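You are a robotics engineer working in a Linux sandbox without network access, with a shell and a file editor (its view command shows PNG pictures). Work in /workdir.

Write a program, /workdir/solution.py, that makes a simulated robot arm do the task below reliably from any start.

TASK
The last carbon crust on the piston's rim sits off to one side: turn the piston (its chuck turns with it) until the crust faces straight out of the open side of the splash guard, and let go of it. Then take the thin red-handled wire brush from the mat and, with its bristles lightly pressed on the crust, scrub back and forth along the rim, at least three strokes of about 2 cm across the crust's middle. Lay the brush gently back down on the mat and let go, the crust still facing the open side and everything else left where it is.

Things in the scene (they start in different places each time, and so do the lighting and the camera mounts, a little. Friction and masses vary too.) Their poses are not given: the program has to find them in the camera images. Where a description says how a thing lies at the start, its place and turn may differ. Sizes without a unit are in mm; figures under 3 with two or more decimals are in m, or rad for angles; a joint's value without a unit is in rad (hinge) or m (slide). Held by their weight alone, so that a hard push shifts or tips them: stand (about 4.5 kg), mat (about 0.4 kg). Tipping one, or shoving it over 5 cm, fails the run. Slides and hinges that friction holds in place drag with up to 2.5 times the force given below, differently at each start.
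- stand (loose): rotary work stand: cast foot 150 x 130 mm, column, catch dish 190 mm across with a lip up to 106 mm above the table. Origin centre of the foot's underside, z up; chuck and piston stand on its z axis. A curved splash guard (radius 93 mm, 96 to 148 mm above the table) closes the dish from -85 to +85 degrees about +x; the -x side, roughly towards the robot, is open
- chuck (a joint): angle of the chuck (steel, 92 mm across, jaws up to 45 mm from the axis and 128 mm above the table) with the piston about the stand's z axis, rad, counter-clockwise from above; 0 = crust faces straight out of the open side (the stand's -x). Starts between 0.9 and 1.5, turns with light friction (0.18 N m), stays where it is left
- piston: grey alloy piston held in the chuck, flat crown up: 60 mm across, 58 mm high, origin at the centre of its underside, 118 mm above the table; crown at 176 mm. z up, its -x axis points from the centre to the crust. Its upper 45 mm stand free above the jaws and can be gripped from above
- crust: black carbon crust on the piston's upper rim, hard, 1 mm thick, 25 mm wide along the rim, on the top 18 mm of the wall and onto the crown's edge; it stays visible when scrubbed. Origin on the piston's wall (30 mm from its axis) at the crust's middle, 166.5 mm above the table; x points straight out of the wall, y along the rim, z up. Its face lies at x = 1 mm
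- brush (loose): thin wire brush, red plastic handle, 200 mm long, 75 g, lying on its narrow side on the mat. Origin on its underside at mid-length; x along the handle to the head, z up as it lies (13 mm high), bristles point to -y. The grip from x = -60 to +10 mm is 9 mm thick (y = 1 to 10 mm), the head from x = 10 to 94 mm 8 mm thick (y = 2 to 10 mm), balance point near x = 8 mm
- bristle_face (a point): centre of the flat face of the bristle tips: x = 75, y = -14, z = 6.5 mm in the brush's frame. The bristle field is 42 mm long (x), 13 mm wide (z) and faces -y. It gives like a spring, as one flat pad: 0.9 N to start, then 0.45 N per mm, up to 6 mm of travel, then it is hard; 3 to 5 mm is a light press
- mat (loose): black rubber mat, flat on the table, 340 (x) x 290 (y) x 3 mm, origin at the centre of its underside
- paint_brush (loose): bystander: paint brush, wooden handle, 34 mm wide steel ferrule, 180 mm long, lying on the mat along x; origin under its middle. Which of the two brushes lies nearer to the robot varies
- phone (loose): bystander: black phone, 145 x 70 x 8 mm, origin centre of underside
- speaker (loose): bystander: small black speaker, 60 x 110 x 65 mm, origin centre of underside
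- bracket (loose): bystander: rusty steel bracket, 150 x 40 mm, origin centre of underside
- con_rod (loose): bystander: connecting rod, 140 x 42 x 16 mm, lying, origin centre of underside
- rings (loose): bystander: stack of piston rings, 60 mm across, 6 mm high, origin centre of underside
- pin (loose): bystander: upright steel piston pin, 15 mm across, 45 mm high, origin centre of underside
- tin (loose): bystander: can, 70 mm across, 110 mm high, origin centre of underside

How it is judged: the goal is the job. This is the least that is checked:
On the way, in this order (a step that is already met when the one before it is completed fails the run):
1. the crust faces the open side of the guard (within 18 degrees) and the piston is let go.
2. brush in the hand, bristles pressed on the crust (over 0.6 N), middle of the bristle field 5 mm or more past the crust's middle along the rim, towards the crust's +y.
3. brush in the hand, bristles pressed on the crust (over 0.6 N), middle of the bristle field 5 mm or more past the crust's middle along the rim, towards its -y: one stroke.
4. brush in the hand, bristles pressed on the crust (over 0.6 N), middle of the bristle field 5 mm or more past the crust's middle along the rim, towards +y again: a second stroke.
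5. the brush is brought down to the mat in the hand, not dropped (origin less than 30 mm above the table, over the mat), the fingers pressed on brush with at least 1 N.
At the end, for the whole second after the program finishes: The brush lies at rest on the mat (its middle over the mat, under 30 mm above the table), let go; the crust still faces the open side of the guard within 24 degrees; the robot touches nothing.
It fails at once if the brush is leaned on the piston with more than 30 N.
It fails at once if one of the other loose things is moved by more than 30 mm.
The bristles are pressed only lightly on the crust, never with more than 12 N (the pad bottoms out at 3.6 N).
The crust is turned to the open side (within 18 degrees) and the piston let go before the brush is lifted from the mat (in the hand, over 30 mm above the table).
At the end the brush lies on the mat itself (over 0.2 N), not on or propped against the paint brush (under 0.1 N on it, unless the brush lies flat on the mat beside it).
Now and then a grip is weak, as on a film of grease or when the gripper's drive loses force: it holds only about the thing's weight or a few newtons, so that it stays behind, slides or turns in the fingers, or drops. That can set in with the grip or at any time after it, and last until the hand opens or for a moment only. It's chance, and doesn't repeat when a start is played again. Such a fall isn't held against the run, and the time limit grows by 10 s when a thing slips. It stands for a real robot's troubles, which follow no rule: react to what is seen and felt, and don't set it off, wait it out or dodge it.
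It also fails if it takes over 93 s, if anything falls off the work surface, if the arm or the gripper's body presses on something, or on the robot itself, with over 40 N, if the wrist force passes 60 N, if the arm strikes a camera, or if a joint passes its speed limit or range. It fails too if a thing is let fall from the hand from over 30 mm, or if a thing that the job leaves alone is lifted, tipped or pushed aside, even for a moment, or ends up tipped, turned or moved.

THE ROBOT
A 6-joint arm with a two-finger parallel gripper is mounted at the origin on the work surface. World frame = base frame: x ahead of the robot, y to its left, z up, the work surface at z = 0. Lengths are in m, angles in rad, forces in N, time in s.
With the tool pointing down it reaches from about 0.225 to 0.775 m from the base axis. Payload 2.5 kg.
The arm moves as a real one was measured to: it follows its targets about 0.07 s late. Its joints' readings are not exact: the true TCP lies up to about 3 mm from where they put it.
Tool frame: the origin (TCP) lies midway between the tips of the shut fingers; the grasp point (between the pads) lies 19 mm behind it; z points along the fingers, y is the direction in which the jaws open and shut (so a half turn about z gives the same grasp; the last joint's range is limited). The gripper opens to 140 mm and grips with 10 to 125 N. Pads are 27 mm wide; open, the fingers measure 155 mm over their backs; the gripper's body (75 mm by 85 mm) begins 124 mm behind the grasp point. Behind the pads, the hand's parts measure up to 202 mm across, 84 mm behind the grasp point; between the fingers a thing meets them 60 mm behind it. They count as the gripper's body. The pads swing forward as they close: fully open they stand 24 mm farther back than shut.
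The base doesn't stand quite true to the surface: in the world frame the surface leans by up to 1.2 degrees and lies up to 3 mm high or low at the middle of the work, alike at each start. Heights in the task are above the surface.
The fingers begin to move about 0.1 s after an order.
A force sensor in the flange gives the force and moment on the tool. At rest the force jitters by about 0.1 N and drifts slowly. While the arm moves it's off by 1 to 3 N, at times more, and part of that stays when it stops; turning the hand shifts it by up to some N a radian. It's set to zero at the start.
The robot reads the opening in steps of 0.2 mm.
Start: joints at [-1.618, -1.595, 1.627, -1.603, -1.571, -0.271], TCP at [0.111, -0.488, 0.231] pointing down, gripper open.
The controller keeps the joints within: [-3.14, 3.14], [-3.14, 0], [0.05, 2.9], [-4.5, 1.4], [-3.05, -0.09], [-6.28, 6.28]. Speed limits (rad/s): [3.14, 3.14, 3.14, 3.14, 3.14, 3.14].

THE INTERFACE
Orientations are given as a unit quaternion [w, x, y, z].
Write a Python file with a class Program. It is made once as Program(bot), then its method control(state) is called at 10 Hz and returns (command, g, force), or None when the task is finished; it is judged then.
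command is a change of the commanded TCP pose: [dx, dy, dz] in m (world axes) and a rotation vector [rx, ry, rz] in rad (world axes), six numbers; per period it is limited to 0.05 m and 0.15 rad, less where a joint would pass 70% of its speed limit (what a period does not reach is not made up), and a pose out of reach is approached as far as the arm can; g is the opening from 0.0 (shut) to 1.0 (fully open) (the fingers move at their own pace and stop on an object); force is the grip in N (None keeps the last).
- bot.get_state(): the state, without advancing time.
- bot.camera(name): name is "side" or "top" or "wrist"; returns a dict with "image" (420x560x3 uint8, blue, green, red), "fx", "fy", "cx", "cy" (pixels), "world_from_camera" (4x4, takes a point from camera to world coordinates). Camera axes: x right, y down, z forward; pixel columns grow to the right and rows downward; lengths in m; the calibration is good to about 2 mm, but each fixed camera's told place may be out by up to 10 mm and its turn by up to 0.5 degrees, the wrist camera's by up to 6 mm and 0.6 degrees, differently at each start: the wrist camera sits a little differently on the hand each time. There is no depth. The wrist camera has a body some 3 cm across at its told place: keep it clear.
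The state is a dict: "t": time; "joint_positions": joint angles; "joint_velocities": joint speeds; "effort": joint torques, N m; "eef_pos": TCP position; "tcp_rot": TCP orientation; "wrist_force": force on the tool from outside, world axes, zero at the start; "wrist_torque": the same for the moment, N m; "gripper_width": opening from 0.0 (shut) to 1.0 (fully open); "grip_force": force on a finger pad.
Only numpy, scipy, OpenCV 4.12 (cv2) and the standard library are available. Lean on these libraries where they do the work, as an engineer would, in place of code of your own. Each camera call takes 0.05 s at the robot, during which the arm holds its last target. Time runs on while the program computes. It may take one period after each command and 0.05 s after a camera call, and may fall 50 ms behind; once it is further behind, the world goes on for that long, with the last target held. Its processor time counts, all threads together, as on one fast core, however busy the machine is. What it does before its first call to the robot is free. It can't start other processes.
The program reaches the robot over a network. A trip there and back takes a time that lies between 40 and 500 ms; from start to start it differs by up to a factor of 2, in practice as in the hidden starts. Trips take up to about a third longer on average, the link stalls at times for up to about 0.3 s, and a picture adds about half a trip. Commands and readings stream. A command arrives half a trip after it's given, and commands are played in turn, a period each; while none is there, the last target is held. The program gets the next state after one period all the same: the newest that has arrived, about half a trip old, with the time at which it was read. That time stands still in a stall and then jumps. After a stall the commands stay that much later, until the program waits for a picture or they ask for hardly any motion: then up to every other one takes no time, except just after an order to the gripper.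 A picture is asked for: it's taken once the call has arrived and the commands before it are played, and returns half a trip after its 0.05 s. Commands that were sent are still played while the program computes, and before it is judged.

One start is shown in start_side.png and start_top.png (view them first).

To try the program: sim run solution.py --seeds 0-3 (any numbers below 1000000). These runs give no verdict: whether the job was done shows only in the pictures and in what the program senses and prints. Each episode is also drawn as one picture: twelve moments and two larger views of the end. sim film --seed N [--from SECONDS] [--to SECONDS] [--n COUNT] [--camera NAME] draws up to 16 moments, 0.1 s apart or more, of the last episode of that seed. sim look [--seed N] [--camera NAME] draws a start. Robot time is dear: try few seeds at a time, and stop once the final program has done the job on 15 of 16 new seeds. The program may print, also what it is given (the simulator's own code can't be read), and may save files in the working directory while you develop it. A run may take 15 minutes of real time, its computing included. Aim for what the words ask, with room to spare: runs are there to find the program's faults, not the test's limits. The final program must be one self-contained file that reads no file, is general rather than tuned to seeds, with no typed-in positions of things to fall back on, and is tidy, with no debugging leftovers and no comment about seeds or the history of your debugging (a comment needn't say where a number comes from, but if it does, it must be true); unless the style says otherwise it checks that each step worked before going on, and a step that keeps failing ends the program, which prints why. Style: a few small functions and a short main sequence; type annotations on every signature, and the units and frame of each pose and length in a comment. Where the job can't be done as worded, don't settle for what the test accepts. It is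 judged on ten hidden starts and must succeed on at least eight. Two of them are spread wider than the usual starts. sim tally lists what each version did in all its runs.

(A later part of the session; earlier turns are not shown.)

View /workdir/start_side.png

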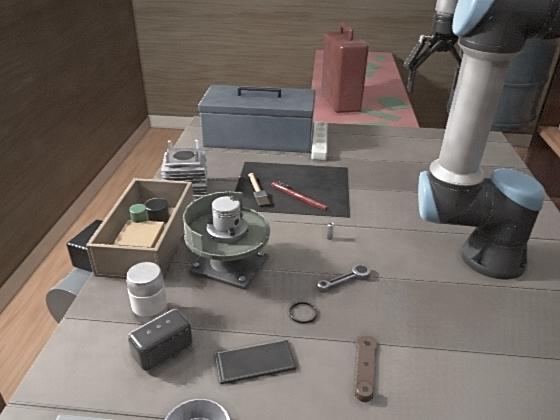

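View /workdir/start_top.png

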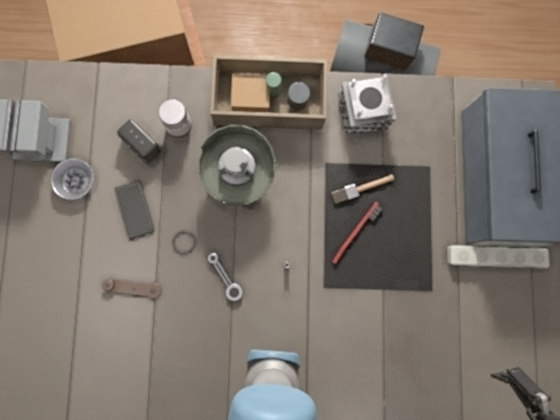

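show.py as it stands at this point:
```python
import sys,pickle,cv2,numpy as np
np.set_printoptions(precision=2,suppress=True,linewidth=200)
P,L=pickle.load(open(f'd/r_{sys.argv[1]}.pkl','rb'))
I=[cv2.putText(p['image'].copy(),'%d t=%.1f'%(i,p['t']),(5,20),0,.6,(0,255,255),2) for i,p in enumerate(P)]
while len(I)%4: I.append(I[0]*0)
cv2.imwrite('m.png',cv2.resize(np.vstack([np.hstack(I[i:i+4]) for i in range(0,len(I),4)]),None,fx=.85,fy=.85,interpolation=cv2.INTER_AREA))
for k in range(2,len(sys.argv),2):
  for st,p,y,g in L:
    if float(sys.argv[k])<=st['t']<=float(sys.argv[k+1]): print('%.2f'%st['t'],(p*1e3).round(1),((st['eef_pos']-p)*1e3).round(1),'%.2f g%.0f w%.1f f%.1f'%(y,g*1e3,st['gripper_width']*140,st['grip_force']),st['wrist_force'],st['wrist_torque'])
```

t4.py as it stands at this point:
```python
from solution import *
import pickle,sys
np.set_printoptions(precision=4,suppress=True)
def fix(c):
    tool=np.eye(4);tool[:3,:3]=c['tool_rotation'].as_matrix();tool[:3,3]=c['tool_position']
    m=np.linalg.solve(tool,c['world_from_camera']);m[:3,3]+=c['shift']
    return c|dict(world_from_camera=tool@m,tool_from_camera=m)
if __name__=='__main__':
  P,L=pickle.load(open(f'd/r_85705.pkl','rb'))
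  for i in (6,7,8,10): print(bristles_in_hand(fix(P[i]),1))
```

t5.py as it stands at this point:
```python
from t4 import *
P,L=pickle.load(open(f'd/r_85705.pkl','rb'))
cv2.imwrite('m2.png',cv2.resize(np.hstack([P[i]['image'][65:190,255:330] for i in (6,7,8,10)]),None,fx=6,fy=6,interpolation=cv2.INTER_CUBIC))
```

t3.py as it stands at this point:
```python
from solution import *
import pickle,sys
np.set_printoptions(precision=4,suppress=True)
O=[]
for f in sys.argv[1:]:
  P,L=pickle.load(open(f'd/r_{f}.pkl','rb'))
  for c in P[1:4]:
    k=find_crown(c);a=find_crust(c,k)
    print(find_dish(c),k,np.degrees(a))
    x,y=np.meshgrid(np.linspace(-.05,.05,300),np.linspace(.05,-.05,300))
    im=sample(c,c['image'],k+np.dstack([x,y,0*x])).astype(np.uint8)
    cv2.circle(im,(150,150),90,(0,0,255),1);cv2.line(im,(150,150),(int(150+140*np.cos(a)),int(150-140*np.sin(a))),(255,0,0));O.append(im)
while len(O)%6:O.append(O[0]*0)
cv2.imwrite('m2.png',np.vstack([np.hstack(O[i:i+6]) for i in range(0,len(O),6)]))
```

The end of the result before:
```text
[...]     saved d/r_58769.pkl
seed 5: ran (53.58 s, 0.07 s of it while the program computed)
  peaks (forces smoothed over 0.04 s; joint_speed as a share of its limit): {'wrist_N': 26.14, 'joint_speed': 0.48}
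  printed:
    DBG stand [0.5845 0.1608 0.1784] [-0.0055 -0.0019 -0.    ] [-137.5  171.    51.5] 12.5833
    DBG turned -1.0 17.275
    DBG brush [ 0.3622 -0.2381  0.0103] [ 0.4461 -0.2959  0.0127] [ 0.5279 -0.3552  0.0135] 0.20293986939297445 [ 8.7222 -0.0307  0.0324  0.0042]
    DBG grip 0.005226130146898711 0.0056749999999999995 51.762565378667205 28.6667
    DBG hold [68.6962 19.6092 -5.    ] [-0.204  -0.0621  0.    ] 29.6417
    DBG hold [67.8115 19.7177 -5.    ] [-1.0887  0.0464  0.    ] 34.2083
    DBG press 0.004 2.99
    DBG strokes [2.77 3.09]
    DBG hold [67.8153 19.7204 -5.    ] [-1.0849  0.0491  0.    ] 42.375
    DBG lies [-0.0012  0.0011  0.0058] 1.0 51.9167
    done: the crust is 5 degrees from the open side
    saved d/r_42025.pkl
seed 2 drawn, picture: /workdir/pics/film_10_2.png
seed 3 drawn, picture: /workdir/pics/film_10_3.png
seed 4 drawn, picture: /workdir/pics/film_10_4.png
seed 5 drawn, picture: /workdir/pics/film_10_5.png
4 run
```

```bash
cd /workdir; cat > pk.py <<'E'
import sys,pickle,numpy as np
for f in sys.argv[1:]:
    P,L=pickle.load(open(f'd/r_{f}.pkl','rb'))
    ev=[];on=False
    for st,p,y,g in L:
        m=np.linalg.norm([*(st['wrist_torque'][:2]/.32),st['wrist_force'][2]])
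        if m>6:
            if not on: ev.append([round(st['t'],1),0])
            ev[-1][1]=max(ev[-1][1],round(m))
        on=m>6
    print(f,ev)
E
python3 pk.py 98433 79870 58769 42025; python3 show.py 58769 10.8 16.2 25.3 27.2
```

View /workdir/m.png

```text
98433 [[12.0, 13], [14.3, 12], [27.7, 17], [46.2, 23]]
79870 [[11.2, 12], [13.5, 11], [27.1, 18], [47.0, 7]]
58769 [[11.6, 12], [13.7, 11], [26.2, 23], [26.9, 10], [44.3, 44]]
42025 [[12.3, 15], [14.4, 13], [27.9, 29], [28.7, 6], [49.4, 8]]
10.85 [636.4  52.2 180.4] [-0.  -0.   1.6] 0.93 g10 w10.0 f0.0 [6.66 1.77 0.28] [ 0.04 -0.21  0.07]
10.97 [636.4  52.2 179.9] [ 0.  -0.   1.6] 0.93 g10 w10.0 f0.0 [7.16 1.93 0.53] [ 0.07 -0.22  0.08]
11.07 [636.4  52.2 179.3] [-0.   0.   1.6] 0.93 g10 w10.0 f0.0 [7.2  1.82 0.53] [ 0.05 -0.23  0.08]
11.16 [636.4  52.2 178.9] [-0.  -0.   1.6] 0.93 g10 w10.0 f0.0 [6.96 1.81 0.6 ] [ 0.06 -0.23  0.08]
11.27 [636.4  52.2 178.4] [ 0.  -0.   1.6] 0.93 g10 w10.0 f0.0 [7.   1.89 0.63] [ 0.06 -0.23  0.08]
11.37 [636.4  52.2 177.9] [-0.   0.   1.6] 0.93 g10 w10.0 f0.0 [6.52 2.02 0.84] [ 0.06 -0.21  0.08]
11.47 [636.4  52.2 179.1] [ 0. -0.  0.] 0.93 g10 w10.0 f1.3 [5.96 1.78 3.66] [0.05 0.04 0.08]
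11.55 [636.4  52.2 181.1] [ 0.1 -0.  -2.1] 0.93 g10 w10.0 f3.1 [4.9  1.78 6.77] [0.03 0.43 0.07]
11.66 [636.4  52.2 185.1] [ 0.2 -0.1 -6.2] 0.93 g10 w10.0 f5.5 [ 3.29  2.04 11.3 ] [0.01 0.99 0.07]
11.77 [636.4  52.2 187.1] [-0.  -0.  -7.9] 0.93 g10 w10.0 f0.2 [6.85 1.86 0.55] [ 0.07 -0.08  0.1 ]
11.86 [636.4  52.1 187.1] [-0.   0.  -6.7] 0.93 g85 w10.0 f0.0 [ 7.46  1.5  -0.06] [ 0.05 -0.24  0.09]
11.96 [636.3  52.1 187.1] [ 0.   0.  -3.6] 0.93 g85 w10.0 f0.0 [6.97 1.53 0.17] [ 0.07 -0.22  0.09]
12.04 [636.3  52.1 187.1] [ 0.1 -0.  -1.1] 0.93 g85 w10.0 f0.0 [ 7.45  1.24 -0.28] [ 0.06 -0.23  0.09]
12.16 [636.3  52.1 187.1] [ 0.1 -0.   0.1] 0.93 g85 w14.1 f0.0 [ 7.64  1.74 -0.31] [ 0.07 -0.24  0.08]
12.26 [636.3  52.1 187.1] [ 0. -0.  0.] 0.93 g85 w38.6 f0.0 [ 7.71  2.07 -0.41] [ 0.07 -0.24  0.09]
12.37 [636.3  52.1 187.1] [-0. -0.  0.] 0.93 g85 w65.6 f0.0 [ 7.78  1.73 -0.19] [ 0.07 -0.25  0.09]
12.47 [636.3  52.1 184.1] [ 0.  -0.   3.1] 0.93 g85 w84.7 f0.0 [ 7.64  1.82 -0.35] [ 0.07 -0.24  0.09]
12.56 [636.3  52.1 176.1] [ 0.  -0.  11.1] 0.93 g85 w84.9 f0.0 [ 7.66  1.81 -0.57] [ 0.06 -0.25  0.08]
12.67 [636.3  52.1 166.2] [ 0.  -0.  20.9] 0.93 g85 w84.9 f0.0 [ 7.72  1.9  -0.05] [ 0.07 -0.25  0.08]
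12.77 [636.3  52.1 158.2] [ 0.  -0.  26.8] 0.93 g85 w84.9 f0.0 [7.62 1.45 0.8 ] [ 0.05 -0.23  0.09]
12.87 [636.3  52.1 155.1] [ 0.1 -0.  23.5] 0.93 g85 w84.9 f0.0 [6.74 2.03 0.1 ] [ 0.06 -0.2   0.08]
12.97 [636.3  52.1 155.1] [ 0.1 -0.  14.2] 0.93 g85 w84.9 f0.0 [7.3  1.26 0.31] [ 0.04 -0.23  0.08]
13.07 [636.3  52.1 155.1] [-0.   0.   5.5] 0.93 g85 w84.9 f0.0 [ 7.01  1.92 -0.11] [ 0.06 -0.22  0.08]
13.15 [636.3  52.1 155.1] [-0.2  0.   1.3] 0.93 g85 w84.9 f0.0 [7.21 1.63 0.15] [ 0.05 -0.24  0.08]
13.24 [636.3  52.1 155.1] [-0.1  0.  -0.1] 0.93 g0 w84.9 f0.0 [7.14 1.84 0.65] [ 0.05 -0.23  0.09]
13.37 [636.3  52.1 155.1] [-0.  0. -0.] 0.93 g0 w84.9 f0.0 [7.34 2.04 0.94] [ 0.05 -0.24  0.08]
13.47 [636.3  52.1 155.1] [-0.  0. -0.] 0.93 g0 w84.9 f0.0 [7.54 1.89 0.99] [ 0.06 -0.24  0.08]
13.57 [636.3  52.1 155.1] [-0.  0. -0.] 0.93 g0 w79.0 f0.0 [7.55 1.91 0.71] [ 0.05 -0.24  0.09]
13.67 [636.3  52.1 155.1] [-0.2  0.3  0.3] 0.92 g0 w57.2 f50.8 [-2.75  3.32  1.1 ] [0.52 2.37 0.09]
13.77 [636.3  52.1 155.1] [-0.3  0.3  0.5] 0.87 g0 w57.2 f51.7 [1.26 3.52 8.08] [0.71 1.88 0.09]
13.87 [636.3  52.1 155.1] [-0.3  0.3  0.5] 0.80 g0 w57.2 f51.7 [1.48 3.42 7.87] [0.7  1.88 0.13]
13.96 [636.3  52.1 155.1] [-0.3  0.3  0.5] 0.71 g0 w57.2 f51.7 [1.5  3.12 8.06] [0.64 1.86 0.44]
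14.06 [636.3  52.1 155.1] [-0.3  0.3  0.5] 0.59 g0 w57.2 f51.7 [1.13 2.64 8.3 ] [0.61 1.86 0.44]
14.17 [636.3  52.1 155.1] [-0.3  0.3  0.5] 0.46 g0 w57.2 f51.7 [2.32 2.02 7.7 ] [0.64 1.84 0.46]
14.26 [636.3  52.1 155.1] [-0.3  0.3  0.5] 0.33 g0 w57.2 f51.6 [1.97 1.69 7.67] [0.68 1.81 0.45]
14.35 [636.3  52.1 155.1] [-0.3  0.3  0.5] 0.19 g0 w57.2 f51.6 [1.46 1.18 7.96] [0.73 1.8  0.44]
14.47 [636.3  52.1 155.1] [-0.2  0.2  0.5] 0.06 g0 w57.2 f51.6 [ 1.5  -1.05  8.74] [0.82 1.75 0.45]
14.56 [636.3  52.1 155.1] [-0.2  0.2  0.5] -0.05 g0 w57.2 f51.5 [ 2.15 -1.65  8.66] [0.9  1.7  0.45]
14.67 [636.3  52.1 155.1] [-0.2  0.2  0.5] -0.15 g0 w57.2 f51.5 [ 1.16 -1.83  7.97] [1.05 1.62 0.44]
14.75 [636.3  52.1 155.1] [-0.2  0.2  0.5] -0.22 g0 w57.2 f51.5 [ 1.07 -3.53  7.64] [1.14 1.53 0.44]
14.86 [636.3  52.1 155.1] [-0.1  0.2  0.5] -0.26 g0 w57.2 f51.4 [ 0.17 -3.59  7.09] [1.32 1.37 0.43]
14.97 [636.3  52.1 155.1] [-0.1  0.3  0.5] -0.28 g0 w57.2 f51.4 [-0.43 -3.84  7.03] [1.46 1.18 0.43]
15.06 [636.3  52.1 155.1] [-0.   0.3  0.6] -0.28 g0 w57.2 f51.4 [-1.1  -4.08  7.23] [1.56 1.08 0.41]
15.16 [636.3  52.1 155.1] [0.  0.3 0.6] -0.28 g0 w57.2 f51.4 [-1.26 -3.31  6.42] [1.64 0.97 0.4 ]
15.27 [636.3  52.1 155.1] [0.  0.4 0.6] -0.28 g0 w57.2 f51.4 [-1.38 -3.21  6.58] [1.67 0.91 0.4 ]
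15.35 [636.3  52.1 155.1] [0.  0.4 0.6] -0.28 g0 w57.2 f51.4 [-1.32 -3.61  6.76] [1.66 0.92 0.4 ]
15.45 [636.3  52.1 155.1] [0.  0.4 0.6] -0.28 g0 w57.2 f51.4 [-1.49 -3.16  7.16] [1.67 0.92 0.4 ]
15.56 [636.3  52.1 155.1] [0.  0.4 0.6] -0.28 g85 w57.2 f51.4 [-1.45 -3.35  6.88] [1.66 0.93 0.4 ]
15.67 [636.3  52.1 155.1] [0.  0.4 0.6] -0.28 g85 w57.2 f51.4 [-1.29 -3.16  6.94] [1.67 0.92 0.4 ]
15.77 [636.3  52.1 155.1] [0.  0.4 0.6] -0.28 g85 w57.2 f51.4 [-1.63 -3.36  7.02] [1.66 0.92 0.4 ]
15.87 [636.3  52.1 155.1] [-0.1  0.2  0.3] -0.28 g85 w63.1 f0.0 [ 5.05 -2.92  0.04] [-0.28 -0.24  0.03]
15.94 [636.3  52.1 155.1] [-0. -0.  0.] -0.28 g85 w81.7 f0.0 [ 4.18 -1.37  0.4 ] [-0.03 -0.13  0.03]
15.98 [636.3  52.1 159.2] [ 0. -0. -4.] -0.28 g85 w84.9 f0.0 [ 4.24 -1.21  0.09] [-0.02 -0.14  0.03]
16.17 [636.3  52.1 170.1] [ -0.  -0. -15.] -0.28 g85 w84.9 f0.0 [ 4.1  -1.21  0.26] [-0.03 -0.14  0.02]
25.35 [ 427.5 -268.7    7.2] [-0.   0.   1.6] 1.86 g30 w30.0 f0.0 [6.37 4.66 0.13] [ 0.14 -0.2   0.09]
25.43 [ 427.5 -268.7    6.9] [-0.   0.   1.6] 1.86 g30 w30.0 f0.0 [6.05 4.65 0.1 ] [ 0.14 -0.19  0.08]
25.55 [ 427.5 -268.7    6.4] [-0.   0.   1.5] 1.86 g30 w30.0 f0.0 [6.43 4.46 0.26] [ 0.14 -0.2   0.09]
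25.64 [ 427.5 -268.7    5.8] [-0.  -0.   1.6] 1.86 g30 w30.0 f0.0 [6.8  4.93 0.01] [ 0.15 -0.22  0.09]
25.75 [ 427.5 -268.7    5.4] [-0.  -0.   1.6] 1.86 g30 w30.0 f0.0 [6.79 4.64 0.38] [ 0.14 -0.23  0.08]
25.84 [ 427.5 -268.7    5. ] [0.  0.  1.6] 1.86 g30 w30.0 f0.0 [6.85 4.68 0.43] [ 0.14 -0.23  0.09]
25.95 [ 427.5 -268.7    4.4] [0.  0.  1.6] 1.86 g30 w30.0 f0.0 [6.74 5.06 0.87] [ 0.15 -0.21  0.09]
25.98 [ 427.5 -268.7    4.2] [-0.  -0.   1.6] 1.86 g30 w30.0 f0.0 [6.71 5.23 0.77] [ 0.15 -0.22  0.1 ]
26.13 [ 427.5 -268.7    3.7] [ 0.  -0.   1.5] 1.86 g30 w30.0 f0.8 [6.67 5.59 1.89] [ 0.23 -0.21  0.1 ]
26.25 [ 427.5 -268.7    5. ] [ 0.1 -0.   0. ] 1.86 g30 w30.0 f4.8 [4.39 8.22 9.89] [1.19 0.52 0.15]
26.33 [ 427.5 -268.7    6. ] [ 0.2 -0.1 -1.1] 1.86 g30 w30.0 f7.4 [ 2.25  9.68 14.82] [1.79 1.05 0.19]
26.43 [ 427.5 -268.7    7. ] [ 0.3 -0.1 -2.2] 1.86 g30 w30.0 f10.4 [ 0.47 11.69 20.85] [2.47 1.56 0.23]
26.55 [ 427.5 -268.7    7. ] [ 0.2 -0.  -2. ] 1.86 g0 w30.0 f5.4 [ 2.21  8.86 11.05] [1.51 1.07 0.18]
26.65 [ 427.5 -268.7    7. ] [ 0.  -0.  -1.5] 1.86 g0 w30.0 f0.0 [6.54 4.9  0.02] [ 0.15 -0.2   0.09]
26.75 [ 427.5 -268.7    7. ] [ 0.   0.  -0.6] 1.86 g0 w30.0 f0.0 [6.14 5.1  0.13] [ 0.16 -0.19  0.09]
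26.85 [ 427.5 -268.7    7. ] [ 0. -0.  0.] 1.86 g0 w30.0 f0.0 [6.19 5.38 0.1 ] [ 0.16 -0.2   0.09]
26.95 [ 427.5 -268.7    7. ] [0.1 0.  0. ] 1.86 g0 w7.9 f16.2 [2.07 5.43 9.85] [ 0.41  0.67 -0.12]
27.03 [ 427.5 -268.7    9.9] [ 0.2 -0.1 -2.7] 1.86 g0 w5.7 f51.3 [5.64 5.95 4.62] [ 0.5  -0.09 -0.05]
```

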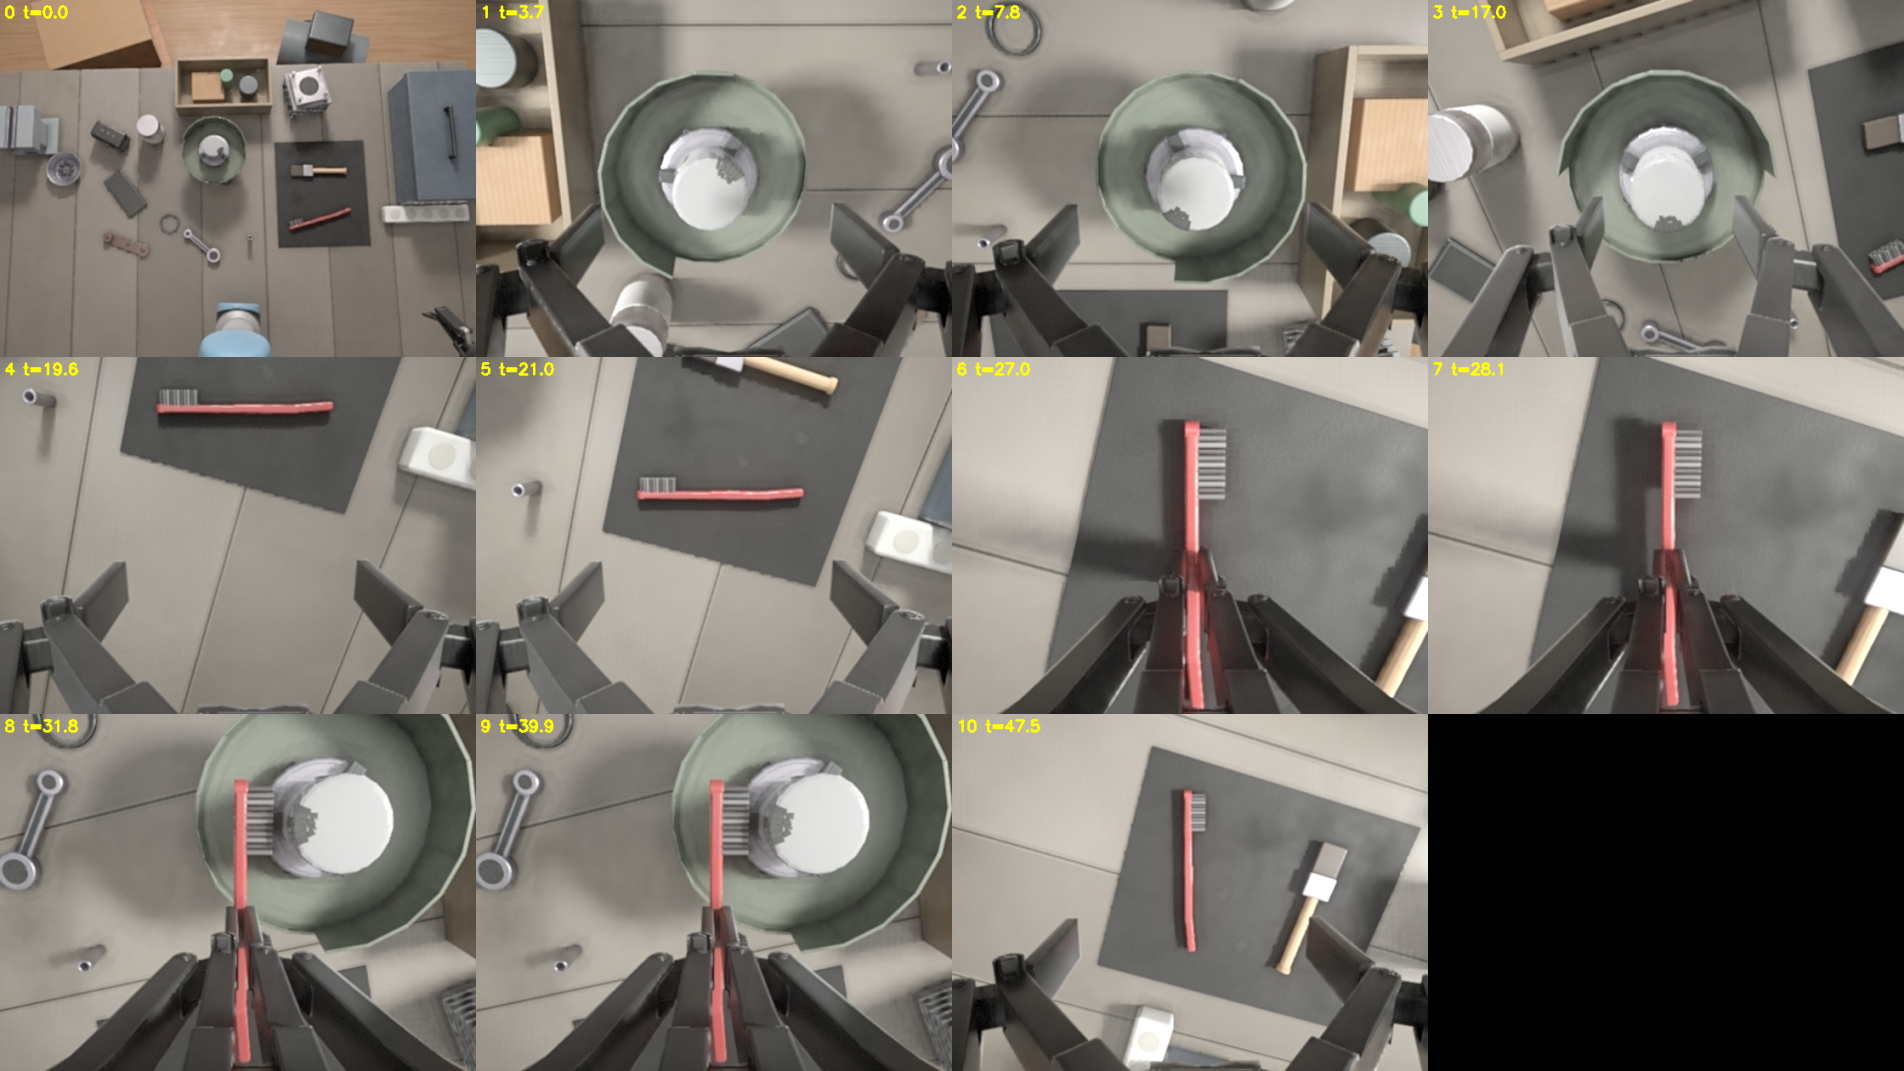

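```bash
cd /workdir; python3 show.py 58769 42.6 46.3;  python3 show.py 98433 45 48; cat > t5.py <<'E'
from t4 import *
O=[]
for f in sys.argv[1:]:
  P,L=pickle.load(open(f'd/r_{f}.pkl','rb'))
  for i in (6,8):
    im=P[i]['image'][:,230:340].copy(); m=red(P[i])[:,230:340]; o=im.copy(); o[m>0]=(0,255,0); O+= [im,o]
  for c in P[1:4]:
    k=find_crown(c); angles = np.radians(np.arange(360))
    band = k + unit(angles)[:, None] * np.linspace(0.022, 0.027, 6)[:, None]
    shade = sample(c, grey(c), band).mean(axis=1); print(f,uniform_filter1d(shade, 35, mode="wrap").min(),np.median(shade),np.degrees(find_crust(c,k)))
cv2.imwrite('m.png',np.hstack(O))
E
python3 t5.py 98433 79870 58769 42025; python3 t3.py 98433 79870 58769 42025 >/dev/null
```

View /workdir/m.png

View /workdir/m2.png

```text
42.64 [ 427.5 -268.7  103.1] [ 0.2 -0.2 97. ] 1.86 g0 w5.0 f51.4 [6.64 4.02 1.71] [ 0.13 -0.21  0.08]
42.76 [ 427.5 -268.7   79.2] [ 0.2 -0.3 99.4] 1.86 g0 w5.0 f51.4 [7.18 4.65 0.47] [ 0.13 -0.22  0.09]
42.85 [ 427.5 -268.7   60.3] [ 0.2 -0.2 96.7] 1.86 g0 w5.0 f51.4 [7.86 5.04 0.77] [ 0.15 -0.22  0.09]
42.96 [ 427.5 -268.7   48.2] [ 0.2 -0.2 80.6] 1.86 g0 w5.0 f51.4 [ 5.79  4.62 -0.36] [ 0.14 -0.2   0.08]
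43.04 [ 427.5 -268.7   44. ] [ 0.1 -0.1 62.8] 1.86 g0 w5.0 f51.4 [ 6.05  5.13 -1.16] [ 0.16 -0.2   0.08]
43.16 [ 427.5 -268.7   42.8] [-0.1  0.1 36.3] 1.86 g0 w5.0 f51.4 [ 6.57  4.66 -1.69] [ 0.15 -0.2   0.09]
43.24 [ 427.5 -268.7   39.4] [-0.1  0.1 23.7] 1.86 g0 w5.0 f51.4 [ 6.24  4.27 -2.15] [ 0.13 -0.2   0.09]
43.36 [ 427.5 -268.7   34.4] [-0.3  0.3 14.2] 1.86 g0 w5.0 f51.4 [ 6.18  4.16 -1.94] [ 0.14 -0.19  0.08]
43.44 [ 427.5 -268.7   28.5] [-0.2  0.2 16.1] 1.86 g0 w5.0 f51.4 [ 6.15  4.41 -0.87] [ 0.13 -0.21  0.08]
43.56 [ 427.5 -268.7   22.6] [-0.   0.  19.8] 1.86 g0 w5.0 f51.4 [7.13 4.54 0.27] [ 0.13 -0.24  0.09]
43.66 [ 427.5 -268.7   17.5] [ 0.  -0.  21.6] 1.86 g0 w5.0 f51.4 [ 6.02  5.2  -0.08] [ 0.15 -0.2   0.1 ]
43.76 [ 427.5 -268.7   14.2] [ 0. -0. 20.] 1.86 g0 w5.0 f51.4 [ 7.    4.23 -0.9 ] [ 0.12 -0.2   0.08]
43.83 [ 427.5 -268.7   13. ] [-0.   0.  16.8] 1.86 g0 w5.0 f51.4 [ 7.43  4.52 -0.52] [ 0.13 -0.22  0.09]
43.96 [ 427.5 -268.7   13. ] [-0.   0.1  9.5] 1.86 g0 w5.0 f51.4 [ 7.51  4.72 -0.72] [ 0.14 -0.23  0.1 ]
44.04 [ 427.5 -268.7   13. ] [-0.1  0.1  5.3] 1.86 g0 w5.0 f51.4 [ 6.5   5.43 -0.87] [ 0.16 -0.2   0.09]
44.16 [ 427.5 -268.7   13. ] [-0.1  0.1  1.3] 1.86 g0 w5.0 f51.4 [ 6.94  4.96 -0.74] [ 0.16 -0.21  0.1 ]
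44.26 [ 427.5 -268.7   13. ] [-0.1  0.   0.6] 1.86 g0 w5.0 f53.2 [-0.86 11.59 19.86] [2.53 2.32 0.08]
44.36 [ 427.5 -268.7   13. ] [-0.1  0.   0.6] 1.86 g0 w5.0 f53.0 [-0.54 11.16 17.91] [2.35 2.19 0.07]
44.46 [ 427.5 -268.7   13. ] [-0.1  0.   0.6] 1.86 g0 w5.0 f53.0 [-0.4  11.27 17.35] [2.31 2.17 0.07]
44.55 [ 427.5 -268.7   13. ] [-0.1  0.   0.6] 1.86 g0 w5.0 f53.0 [-0.39 11.25 17.51] [2.31 2.16 0.06]
44.66 [ 427.5 -268.7   12.5] [-0.1  0.   1.1] 1.86 g0 w5.0 f53.0 [-0.54 11.3  17.63] [2.32 2.16 0.07]
44.73 [ 427.5 -268.7   12. ] [-0.1  0.1  1.6] 1.86 g0 w5.0 f53.0 [-0.49 11.29 17.43] [2.31 2.16 0.07]
44.84 [ 427.5 -268.7   12. ] [-0.1  0.   1.6] 1.86 g0 w5.0 f53.0 [-0.84 11.6  18.06] [2.37 2.22 0.07]
44.96 [ 427.5 -268.7   13.4] [-0. -0.  0.] 1.86 g0 w5.0 f54.1 [-4.89 15.82 30.57] [3.77 3.62 0.08]
45.06 [ 427.5 -268.7   13.4] [ 0.  -0.  -0.1] 1.86 g30 w5.0 f54.8 [-7.73 18.5  38.68] [4.66 4.59 0.07]
45.13 [ 427.5 -268.7   13.4] [ 0.  -0.  -0.1] 1.86 g30 w5.0 f54.8 [-7.27 17.96 37.54] [4.58 4.53 0.06]
45.26 [ 427.5 -268.7   13.4] [-0.1  0.1  0.2] 1.86 g30 w5.0 f52.0 [2.3  7.23 4.94] [1.07 1.03 0.1 ]
45.36 [ 427.5 -268.7   13.4] [ 0.  -0.   0.1] 1.86 g30 w14.8 f0.0 [6.31 4.43 0.32] [ 0.13 -0.2   0.08]
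45.46 [ 427.5 -268.7   13.4] [ 0. -0.  0.] 1.86 g30 w30.0 f0.0 [5.91 4.6  0.28] [ 0.13 -0.2   0.09]
45.56 [ 427.5 -268.7   17.5] [-0.  -0.  -4.1] 1.86 g30 w30.0 f0.0 [6.16 4.43 0.11] [ 0.13 -0.2   0.09]
45.65 [ 427.5 -268.7   29.4] [ -0.   0. -16.] 1.86 g30 w30.0 f0.0 [6.2  4.52 0.12] [ 0.14 -0.19  0.08]
45.76 [ 427.5 -268.7   48.2] [ -0.1   0.1 -34.6] 1.86 g30 w30.0 f0.0 [ 6.42  4.61 -0.72] [ 0.14 -0.2   0.08]
45.85 [ 427.5 -268.7   72.3] [ -0.1   0.1 -55.6] 1.86 g30 w30.0 f0.0 [ 5.92  3.59 -1.33] [ 0.12 -0.19  0.08]
45.96 [ 427.5 -268.7   99.9] [ -0.2   0.2 -72. ] 1.86 g30 w30.0 f0.0 [ 6.03  5.05 -1.68] [ 0.17 -0.19  0.09]
46.06 [ 427.5 -268.7  128.6] [ -0.1   0.1 -82.9] 1.86 g30 w30.0 f0.0 [ 6.    4.81 -0.47] [ 0.14 -0.19  0.09]
46.16 [ 427.5 -268.7  156.1] [  0.   -0.  -87.1] 1.86 g30 w30.0 f0.0 [ 5.34  4.42 -0.8 ] [ 0.17 -0.19  0.09]
46.25 [ 427.5 -268.7  180.2] [  0.1  -0.1 -86.6] 1.86 g30 w30.0 f0.0 [ 5.44  4.96 -0.27] [ 0.19 -0.18  0.09]
45.00 [ 617.6 -302.3   46.3] [ 0.1 -0.1 64.1] 1.53 g0 w5.0 f51.5 [-3.2   0.92 -1.69] [-0.01 -0.05  0.02]
45.11 [ 617.6 -302.3   45.2] [-0.   0.  39.3] 1.53 g0 w5.0 f51.5 [-3.53  2.48 -1.87] [-0.01 -0.04  0.02]
45.21 [ 617.6 -302.3   41.8] [-0.2  0.1 23.4] 1.53 g0 w5.0 f51.5 [-4.39  1.64 -1.64] [-0.02 -0.04  0.02]
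45.31 [ 617.6 -302.3   36.8] [-0.3  0.2 15.4] 1.53 g0 w5.0 f51.5 [-3.15  2.02 -2.32] [-0.02 -0.05  0.02]
45.41 [ 617.6 -302.3   30.8] [-0.2  0.1 15.9] 1.53 g0 w5.0 f51.5 [-2.96  2.18 -1.47] [-0.03 -0.04  0.03]
45.49 [ 617.6 -302.3   24.9] [-0.1  0.1 20.3] 1.53 g0 w5.0 f51.5 [-3.16  1.63 -0.77] [-0.01 -0.03  0.02]
45.60 [ 617.6 -302.3   19.9] [ 0.  -0.  22.6] 1.53 g0 w5.0 f51.5 [-2.76  1.37 -0.4 ] [-0.01 -0.03  0.02]
45.70 [ 617.6 -302.3   16.5] [-0.   0.  21.3] 1.53 g0 w5.0 f51.5 [-3.12  1.42 -0.69] [-0.01 -0.03  0.01]
45.81 [ 617.6 -302.3   15.3] [-0.   0.  16.3] 1.53 g0 w5.0 f51.5 [-3.53  2.76 -0.49] [-0.02 -0.04  0.04]
45.90 [ 617.6 -302.3   15.3] [-0.   0.  10.8] 1.53 g0 w5.0 f51.5 [-3.58  1.09 -0.69] [-0.01 -0.04  0.02]
45.98 [ 617.6 -302.3   15.3] [-0.1  0.   6.8] 1.53 g0 w5.0 f51.5 [-2.75  1.28 -0.85] [-0.01 -0.04  0.02]
46.08 [ 617.6 -302.3   15.3] [-0.1  0.1  2.6] 1.53 g0 w5.0 f51.5 [-2.71  1.32 -0.61] [-0.01 -0.03  0.01]
46.21 [ 617.6 -302.3   15.3] [-0.1  0.1  0.5] 1.53 g0 w5.0 f52.4 [-7.82  5.25 10.29] [1.09 1.67 0.01]
46.29 [ 617.6 -302.3   15.3] [-0.1  0.1  0.5] 1.53 g0 w5.0 f52.3 [-7.55  4.84  8.53] [0.97 1.52 0.03]
46.39 [ 617.6 -302.3   15.3] [-0.1  0.1  0.5] 1.53 g0 w5.0 f52.3 [-7.38  4.73  8.34] [0.95 1.49 0.02]
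46.50 [ 617.6 -302.3   15.3] [-0.1  0.1  0.5] 1.53 g0 w5.0 f52.2 [-6.72  4.62  7.88] [0.89 1.33 0.05]
46.60 [ 617.6 -302.3   14.8] [-0.1  0.1  1. ] 1.53 g0 w5.0 f52.2 [-7.12  4.71  7.87] [0.92 1.41 0.03]
46.69 [ 617.6 -302.3   14.3] [-0.1  0.   1.6] 1.53 g0 w5.0 f52.2 [-7.13  4.83  7.79] [0.91 1.41 0.04]
46.81 [ 617.6 -302.3   14.2] [-0.1  0.1  1.6] 1.53 g0 w5.0 f52.3 [-7.43  4.9   8.71] [0.99 1.5  0.03]
46.90 [ 617.6 -302.3   15.8] [-0.  0.  0.] 1.53 g0 w5.0 f52.8 [-9.41  6.44 14.75] [1.55 2.3  0.01]
47.00 [ 617.6 -302.3   15.8] [ 0.   0.  -0.1] 1.53 g30 w5.0 f53.3 [-11.9    7.64  20.33] [2.08 3.13 0.  ]
47.10 [ 617.6 -302.3   15.8] [ 0.   0.  -0.1] 1.53 g30 w5.0 f53.2 [-11.98   7.73  19.08] [ 2.02  3.1  -0.  ]
47.21 [ 617.6 -302.3   15.8] [0.  0.  0.2] 1.53 g30 w5.0 f51.7 [-3.99  2.46  0.85] [0.19 0.26 0.05]
47.31 [ 617.6 -302.3   15.8] [ 0.  -0.   0.1] 1.53 g30 w12.9 f0.0 [-2.77  1.74 -0.02] [-0.02 -0.03  0.02]
47.40 [ 617.6 -302.3   15.8] [0. 0. 0.] 1.53 g30 w29.7 f0.0 [-2.79  1.32  0.25] [-0.02 -0.03  0.01]
47.51 [ 617.6 -302.3   19.8] [-0.  0. -4.] 1.53 g30 w30.0 f0.0 [-3.02  1.38  0.21] [-0.   -0.04  0.01]
47.61 [ 617.6 -302.3   31.6] [ -0.    0.  -15.8] 1.53 g30 w30.0 f0.0 [-2.97  1.38  0.34] [-0.01 -0.04  0.01]
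47.71 [ 617.6 -302.3   50.1] [ -0.    0.  -34.3] 1.53 g30 w30.0 f0.0 [-2.76  1.25 -0.2 ] [-0.01 -0.05  0.01]
47.81 [ 617.6 -302.3   74. ] [ -0.1   0.1 -55.5] 1.53 g30 w30.0 f0.0 [-2.88  1.45 -1.28] [-0.02 -0.04  0.02]
47.90 [ 617.6 -302.3  101.2] [ -0.2   0.1 -74.5] 1.53 g30 w30.0 f0.0 [-3.19  2.38 -0.57] [-0.03 -0.05  0.03]
98433 109.4173 207.02182 -128.00000000000003
98433 103.56439 197.99536 -126.00000000000003
98433 110.92808 212.68198 166.5
79870 103.16481 224.6937 -126.00000000000003
79870 93.32824 225.18938 -124.50000000000001
79870 109.517784 220.80518 -173.5
58769 135.45992 222.98935 -128.50000000000003
58769 120.42894 224.56143 -124.50000000000001
58769 121.08616 218.62753 166.5
42025 103.4134 207.57153 -139.0
42025 100.52825 196.23447 -136.00000000000003
42025 92.02383 194.33179 173.0
```

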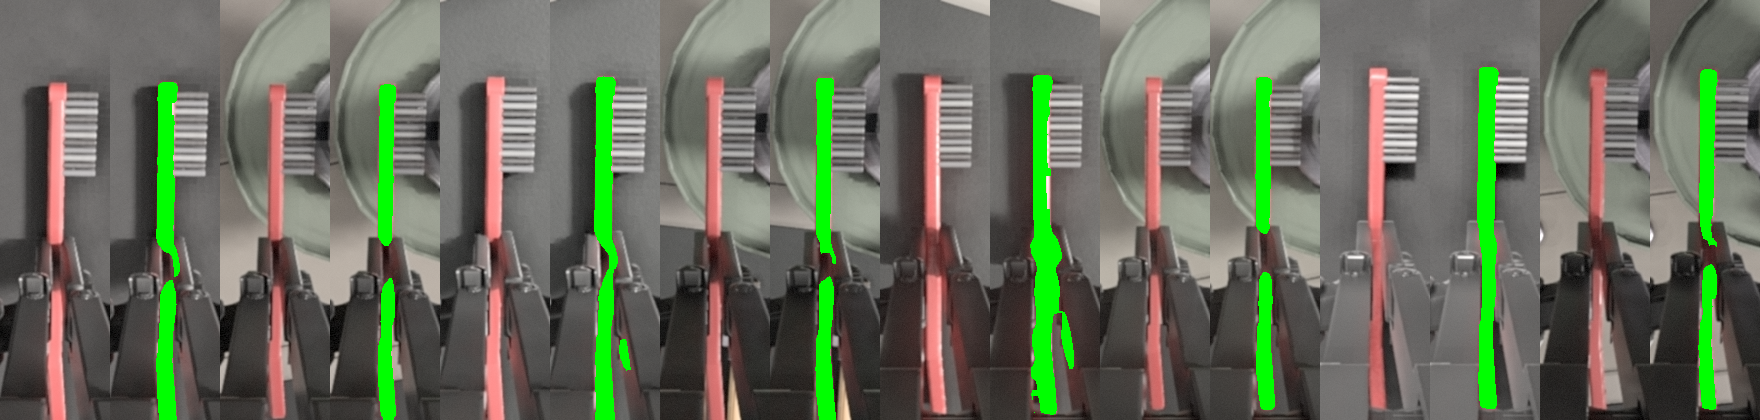

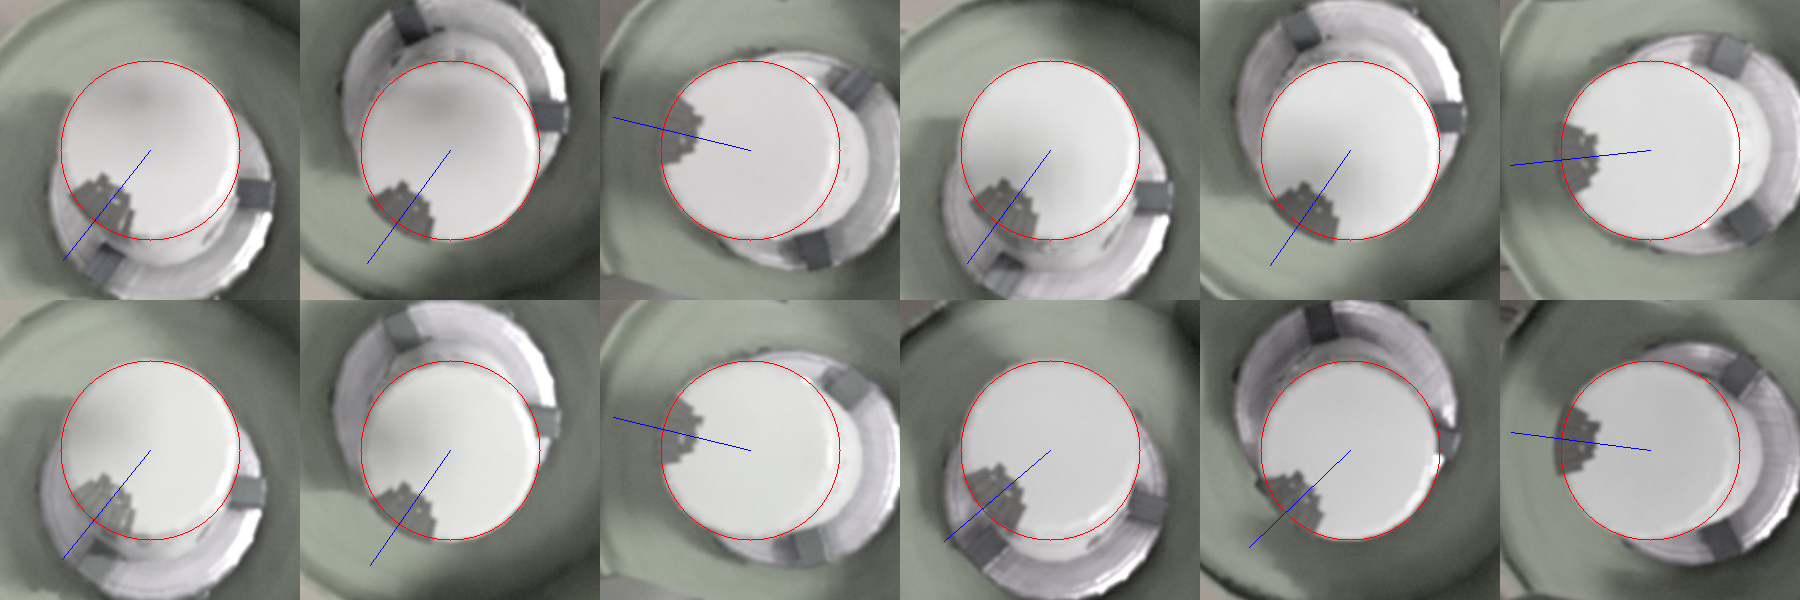

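```bash
cd /workdir; cat > w.py <<'E'
import sys,pickle,numpy as np
for f in sys.argv[1:]:
    P,L=pickle.load(open(f'd/r_{f}.pkl','rb')); last=(0,0); print(f)
    for st,p,y,g in L:
        v=(round(st['gripper_width']*140,1),round(st['grip_force'],1))
        if g==0 and v[0]<15 and (v[0]!=last[0] or abs(v[1]-last[1])>3): print('  t%.1f z%.0f'%(st['t'],st['eef_pos'][2]*1e3),v,end=';'); last=v
    print()
E
python3 w.py 98433 79870 58769 42025; python3 show.py 79870 45 47.6; python3 show.py 58769 39.5 42.6
```

```text
98433
  t28.4 z10 (5.7, 52.1);  t28.8 z9 (8.6, 4.7);  t29.1 z18 (5.0, 51.7);
79870
  t27.7 z8 (5.7, 51.2);
58769
  t26.9 z7 (7.9, 16.2);  t27.0 z7 (5.7, 51.3);  t27.5 z7 (8.6, 5.1);  t27.8 z16 (5.0, 51.4);
42025
  t28.7 z7 (5.7, 51.8);
45.08 [ 457.2 -274.1   13.5] [-0.1  0.1  1.9] 1.34 g0 w5.7 f50.9 [-2.68 -2.12 -1.53] [-0.03  0.03  0.01]
45.16 [ 457.2 -274.1   13.5] [-0.1  0.1  0.3] 1.34 g0 w5.7 f50.9 [-2.14 -2.23 -1.69] [-0.05  0.02  0.01]
45.25 [ 457.2 -274.1   13.5] [-0.1  0.1 -0.1] 1.34 g0 w5.7 f50.9 [-2.06 -2.21 -1.54] [-0.03  0.02  0.01]
45.37 [ 457.2 -274.1   13.5] [-0.1  0.  -0.1] 1.34 g0 w5.7 f50.9 [-2.16 -2.   -1.54] [-0.03  0.03  0.02]
45.48 [ 457.2 -274.1   13.5] [-0.   0.  -0.1] 1.34 g0 w5.7 f50.9 [-2.28 -1.86 -1.63] [-0.03  0.03  0.01]
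45.56 [ 457.2 -274.1   12.9] [-0.   0.   0.5] 1.34 g0 w5.7 f50.9 [-2.33 -1.91 -1.37] [-0.03  0.02  0.01]
45.67 [ 457.2 -274.1   12.4] [-0.  0.  1.] 1.34 g0 w5.7 f50.9 [-2.06 -1.94 -1.53] [-0.03  0.02  0.01]
45.77 [ 457.2 -274.1   11.9] [-0.   0.   1.5] 1.34 g0 w5.7 f50.9 [-2.37 -2.02 -1.51] [-0.03  0.02  0.01]
45.87 [ 457.2 -274.1   11.5] [-0.   0.   1.6] 1.34 g0 w5.7 f50.9 [-1.97 -2.01 -1.25] [-0.03  0.02  0.01]
45.98 [ 457.2 -274.1   10.9] [-0.   0.   1.5] 1.34 g0 w5.7 f50.9 [-2.34 -2.29 -1.48] [-0.05  0.02  0.01]
46.08 [ 457.2 -274.1   10.4] [-0.1  0.   1.5] 1.34 g0 w5.7 f50.9 [-2.6  -2.11 -1.55] [-0.03  0.03  0.01]
46.17 [ 457.2 -274.1    9.9] [-0.   0.   1.6] 1.34 g0 w5.7 f50.9 [-2.75 -2.21 -1.54] [-0.04  0.03  0.01]
46.27 [ 457.2 -274.1    9.4] [-0.   0.   1.6] 1.34 g0 w5.7 f50.9 [-2.55 -2.3  -1.38] [-0.03  0.02  0.01]
46.37 [ 457.2 -274.1    8.9] [-0.   0.   1.6] 1.34 g0 w5.7 f50.9 [-2.42 -1.71 -1.3 ] [-0.02  0.03  0.02]
46.46 [ 457.2 -274.1    8.4] [-0.1  0.   1.6] 1.34 g0 w5.7 f50.9 [-1.96 -2.18 -0.98] [-0.02  0.02  0.02]
46.58 [ 457.2 -274.1    7.9] [-0.1  0.   1.6] 1.34 g0 w5.7 f50.9 [-2.38 -2.16 -1.44] [-0.03  0.02  0.01]
46.67 [ 457.2 -274.1    7.5] [-0.   0.   1.5] 1.34 g0 w5.7 f50.9 [-2.07 -2.42 -0.93] [-0.03  0.01  0.01]
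46.77 [ 457.2 -274.1    7.5] [-0.1  0.   1. ] 1.34 g0 w5.7 f50.9 [-2.41 -2.1  -0.74] [-0.03  0.02  0.01]
46.88 [ 457.2 -274.1    7.5] [-0.   0.   0.5] 1.34 g0 w5.7 f50.9 [-2.19 -2.32 -0.88] [-0.04  0.02  0.  ]
46.97 [ 457.2 -274.1    7.7] [-0.  0.  0.] 1.34 g0 w5.7 f51.7 [-4.44 -0.08  6.49] [0.73 0.84 0.01]
47.06 [ 457.2 -274.1    7.7] [-0.  0. -0.] 1.34 g30 w5.7 f51.7 [-4.83  0.1   6.33] [ 0.74  0.87 -0.  ]
47.17 [ 457.2 -274.1    7.7] [-0.  0.  0.] 1.34 g30 w5.7 f51.6 [-4.52  0.02  5.54] [0.69 0.82 0.  ]
47.27 [ 457.2 -274.1    7.7] [-0.   0.   0.1] 1.34 g30 w5.7 f51.3 [-3.11 -1.36  1.53] [0.27 0.38 0.02]
47.36 [ 457.2 -274.1    7.7] [-0.   0.   0.1] 1.34 g30 w7.9 f17.6 [-1.99 -2.16 -1.1 ] [-0.03  0.    0.  ]
47.47 [ 457.2 -274.1    7.7] [-0. -0.  0.] 1.34 g30 w29.5 f0.0 [-2.13 -2.18 -0.45] [-0.03  0.03  0.01]
47.55 [ 457.2 -274.1   11.9] [-0.  -0.  -4.2] 1.34 g30 w30.0 f0.0 [-2.21 -2.16 -0.35] [-0.03  0.03  0.01]
39.55 [561.2   0.2 164.6] [ 8.4 -9.1 -0.3] 1.34 g0 w5.0 f51.4 [ 6.99  2.15 -1.06] [0.06 0.03 0.15]
39.62 [561.2   0.2 164.6] [ 5.3 -5.7 -0.1] 1.34 g0 w5.0 f51.4 [ 8.62  3.62 -0.89] [ 0.1  -0.27  0.1 ]
39.75 [561.2   0.2 164.6] [ 1.1 -1.1  0. ] 1.34 g0 w5.0 f51.4 [ 7.14  2.71 -1.36] [ 0.11 -0.21  0.09]
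39.85 [561.2   0.2 168. ] [-0.   0.  -3.4] 1.34 g0 w5.0 f51.4 [ 7.3   2.93 -0.8 ] [ 0.11 -0.22  0.09]
40.19 [561.2   0.2 177.2] [ -0.    0.  -12.7] 1.34 g0 w5.0 f51.4 [ 7.17  2.76 -0.88] [ 0.09 -0.23  0.09]
40.36 [561.2   0.2 189.8] [ -0.    0.  -25.3] 1.34 g0 w5.0 f51.4 [ 7.1   2.95 -0.88] [ 0.09 -0.23  0.09]
40.43 [561.2   0.2 202.4] [ -0.1   0.  -37.8] 1.34 g0 w5.0 f51.4 [ 7.32  2.64 -1.45] [ 0.09 -0.22  0.09]
40.56 [561.2   0.2 211.6] [ -0.2   0.1 -43. ] 1.34 g0 w5.0 f51.4 [ 7.83  2.28 -2.23] [ 0.07 -0.24  0.09]
40.66 [561.2   0.2 215. ] [ -0.2   0.  -37.3] 1.34 g0 w5.0 f51.4 [ 7.45  3.51 -2.  ] [ 0.09 -0.23  0.09]
40.74 [559.5  -3.1 215. ] [  1.6   3.4 -27.1] 1.35 g0 w5.0 f51.4 [ 7.5   2.78 -1.42] [ 0.09 -0.24  0.09]
40.86 [554.6 -13.1 215. ] [  6.7  13.3 -12.7] 1.37 g0 w5.0 f51.4 [ 7.12  2.65 -0.56] [ 0.09 -0.23  0.09]
40.93 [546.6 -29.1 215. ] [14.7 29.3 -5.6] 1.40 g0 w5.0 f51.4 [ 7.21  3.42 -0.08] [ 0.12 -0.21  0.09]
41.05 [536.  -50.4 215. ] [25.1 50.2 -0.4] 1.44 g0 w5.0 f51.4 [ 7.17  3.75 -0.62] [ 0.2  -0.26  0.08]
41.14 [523.3 -75.9 215. ] [36.3 72.9  0. ] 1.49 g0 w5.0 f51.4 [ 7.52  5.34 -1.19] [ 0.34 -0.32  0.08]
41.25 [ 509.2 -104.3  215. ] [45.4 91.3 -0.1] 1.54 g0 w5.0 f51.4 [ 8.52  4.62 -0.86] [ 0.3  -0.33  0.09]
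41.35 [ 494.3 -134.2  215. ] [ 52.5 105.6  -0.1] 1.60 g0 w5.0 f51.4 [9.03 3.37 0.27] [ 0.26 -0.32  0.09]
41.46 [ 479.4 -164.2  215. ] [ 56.1 112.6  -0.1] 1.66 g0 w5.0 f51.4 [ 8.12  4.27 -1.1 ] [ 0.24 -0.28  0.09]
41.55 [ 465.3 -192.6  215. ] [ 58.8 117.8  -0.1] 1.71 g0 w5.0 f51.4 [ 7.62  4.15 -0.26] [ 0.21 -0.27  0.09]
41.66 [ 452.6 -218.1  215. ] [ 56.3 112.7  -0. ] 1.76 g0 w5.0 f51.4 [6.86 5.08 0.16] [ 0.17 -0.24  0.1 ]
41.75 [ 442.  -239.4  215. ] [ 53.3 106.7  -0. ] 1.80 g0 w5.0 f51.4 [ 5.9   5.81 -0.02] [ 0.16 -0.22  0.1 ]
41.82 [ 434.1 -255.4  215. ] [ 51.4 102.8  -0. ] 1.83 g0 w5.0 f51.4 [ 6.82  5.29 -0.9 ] [ 0.1  -0.21  0.09]
41.95 [ 429.1 -265.4  215. ] [37.3 74.5  0. ] 1.85 g0 w5.0 f51.4 [7.15 4.21 0.31] [ 0.05 -0.18  0.09]
42.05 [ 427.5 -268.7  215. ] [26.2 52.4 -0. ] 1.86 g0 w5.0 f51.4 [ 5.99  4.22 -0.53] [ 0.03 -0.14  0.09]
42.16 [ 427.5 -268.7  210.8] [14.7 29.4  4.1] 1.86 g0 w5.0 f51.4 [ 6.38  3.31 -1.09] [ 0.01 -0.15  0.09]
42.23 [ 427.5 -268.7  198.7] [ 8.5 17.  16.3] 1.86 g0 w5.0 f51.4 [ 6.03  3.18 -1.26] [-0.07 -0.1   0.09]
42.36 [ 427.5 -268.7  179.8] [ 1.9  3.9 35.1] 1.86 g0 w5.0 f51.4 [ 5.31  3.63 -0.61] [-0.05 -0.11  0.08]
42.46 [ 427.5 -268.7  155.9] [ 0.2  0.2 58.5] 1.86 g0 w5.0 f51.4 [6.63 3.91 0.18] [ 0.03 -0.18  0.09]
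42.56 [ 427.5 -268.7  129.5] [ 0.1 -0.2 80.2] 1.86 g0 w5.0 f51.4 [6.8  4.38 1.  ] [ 0.11 -0.23  0.09]
```

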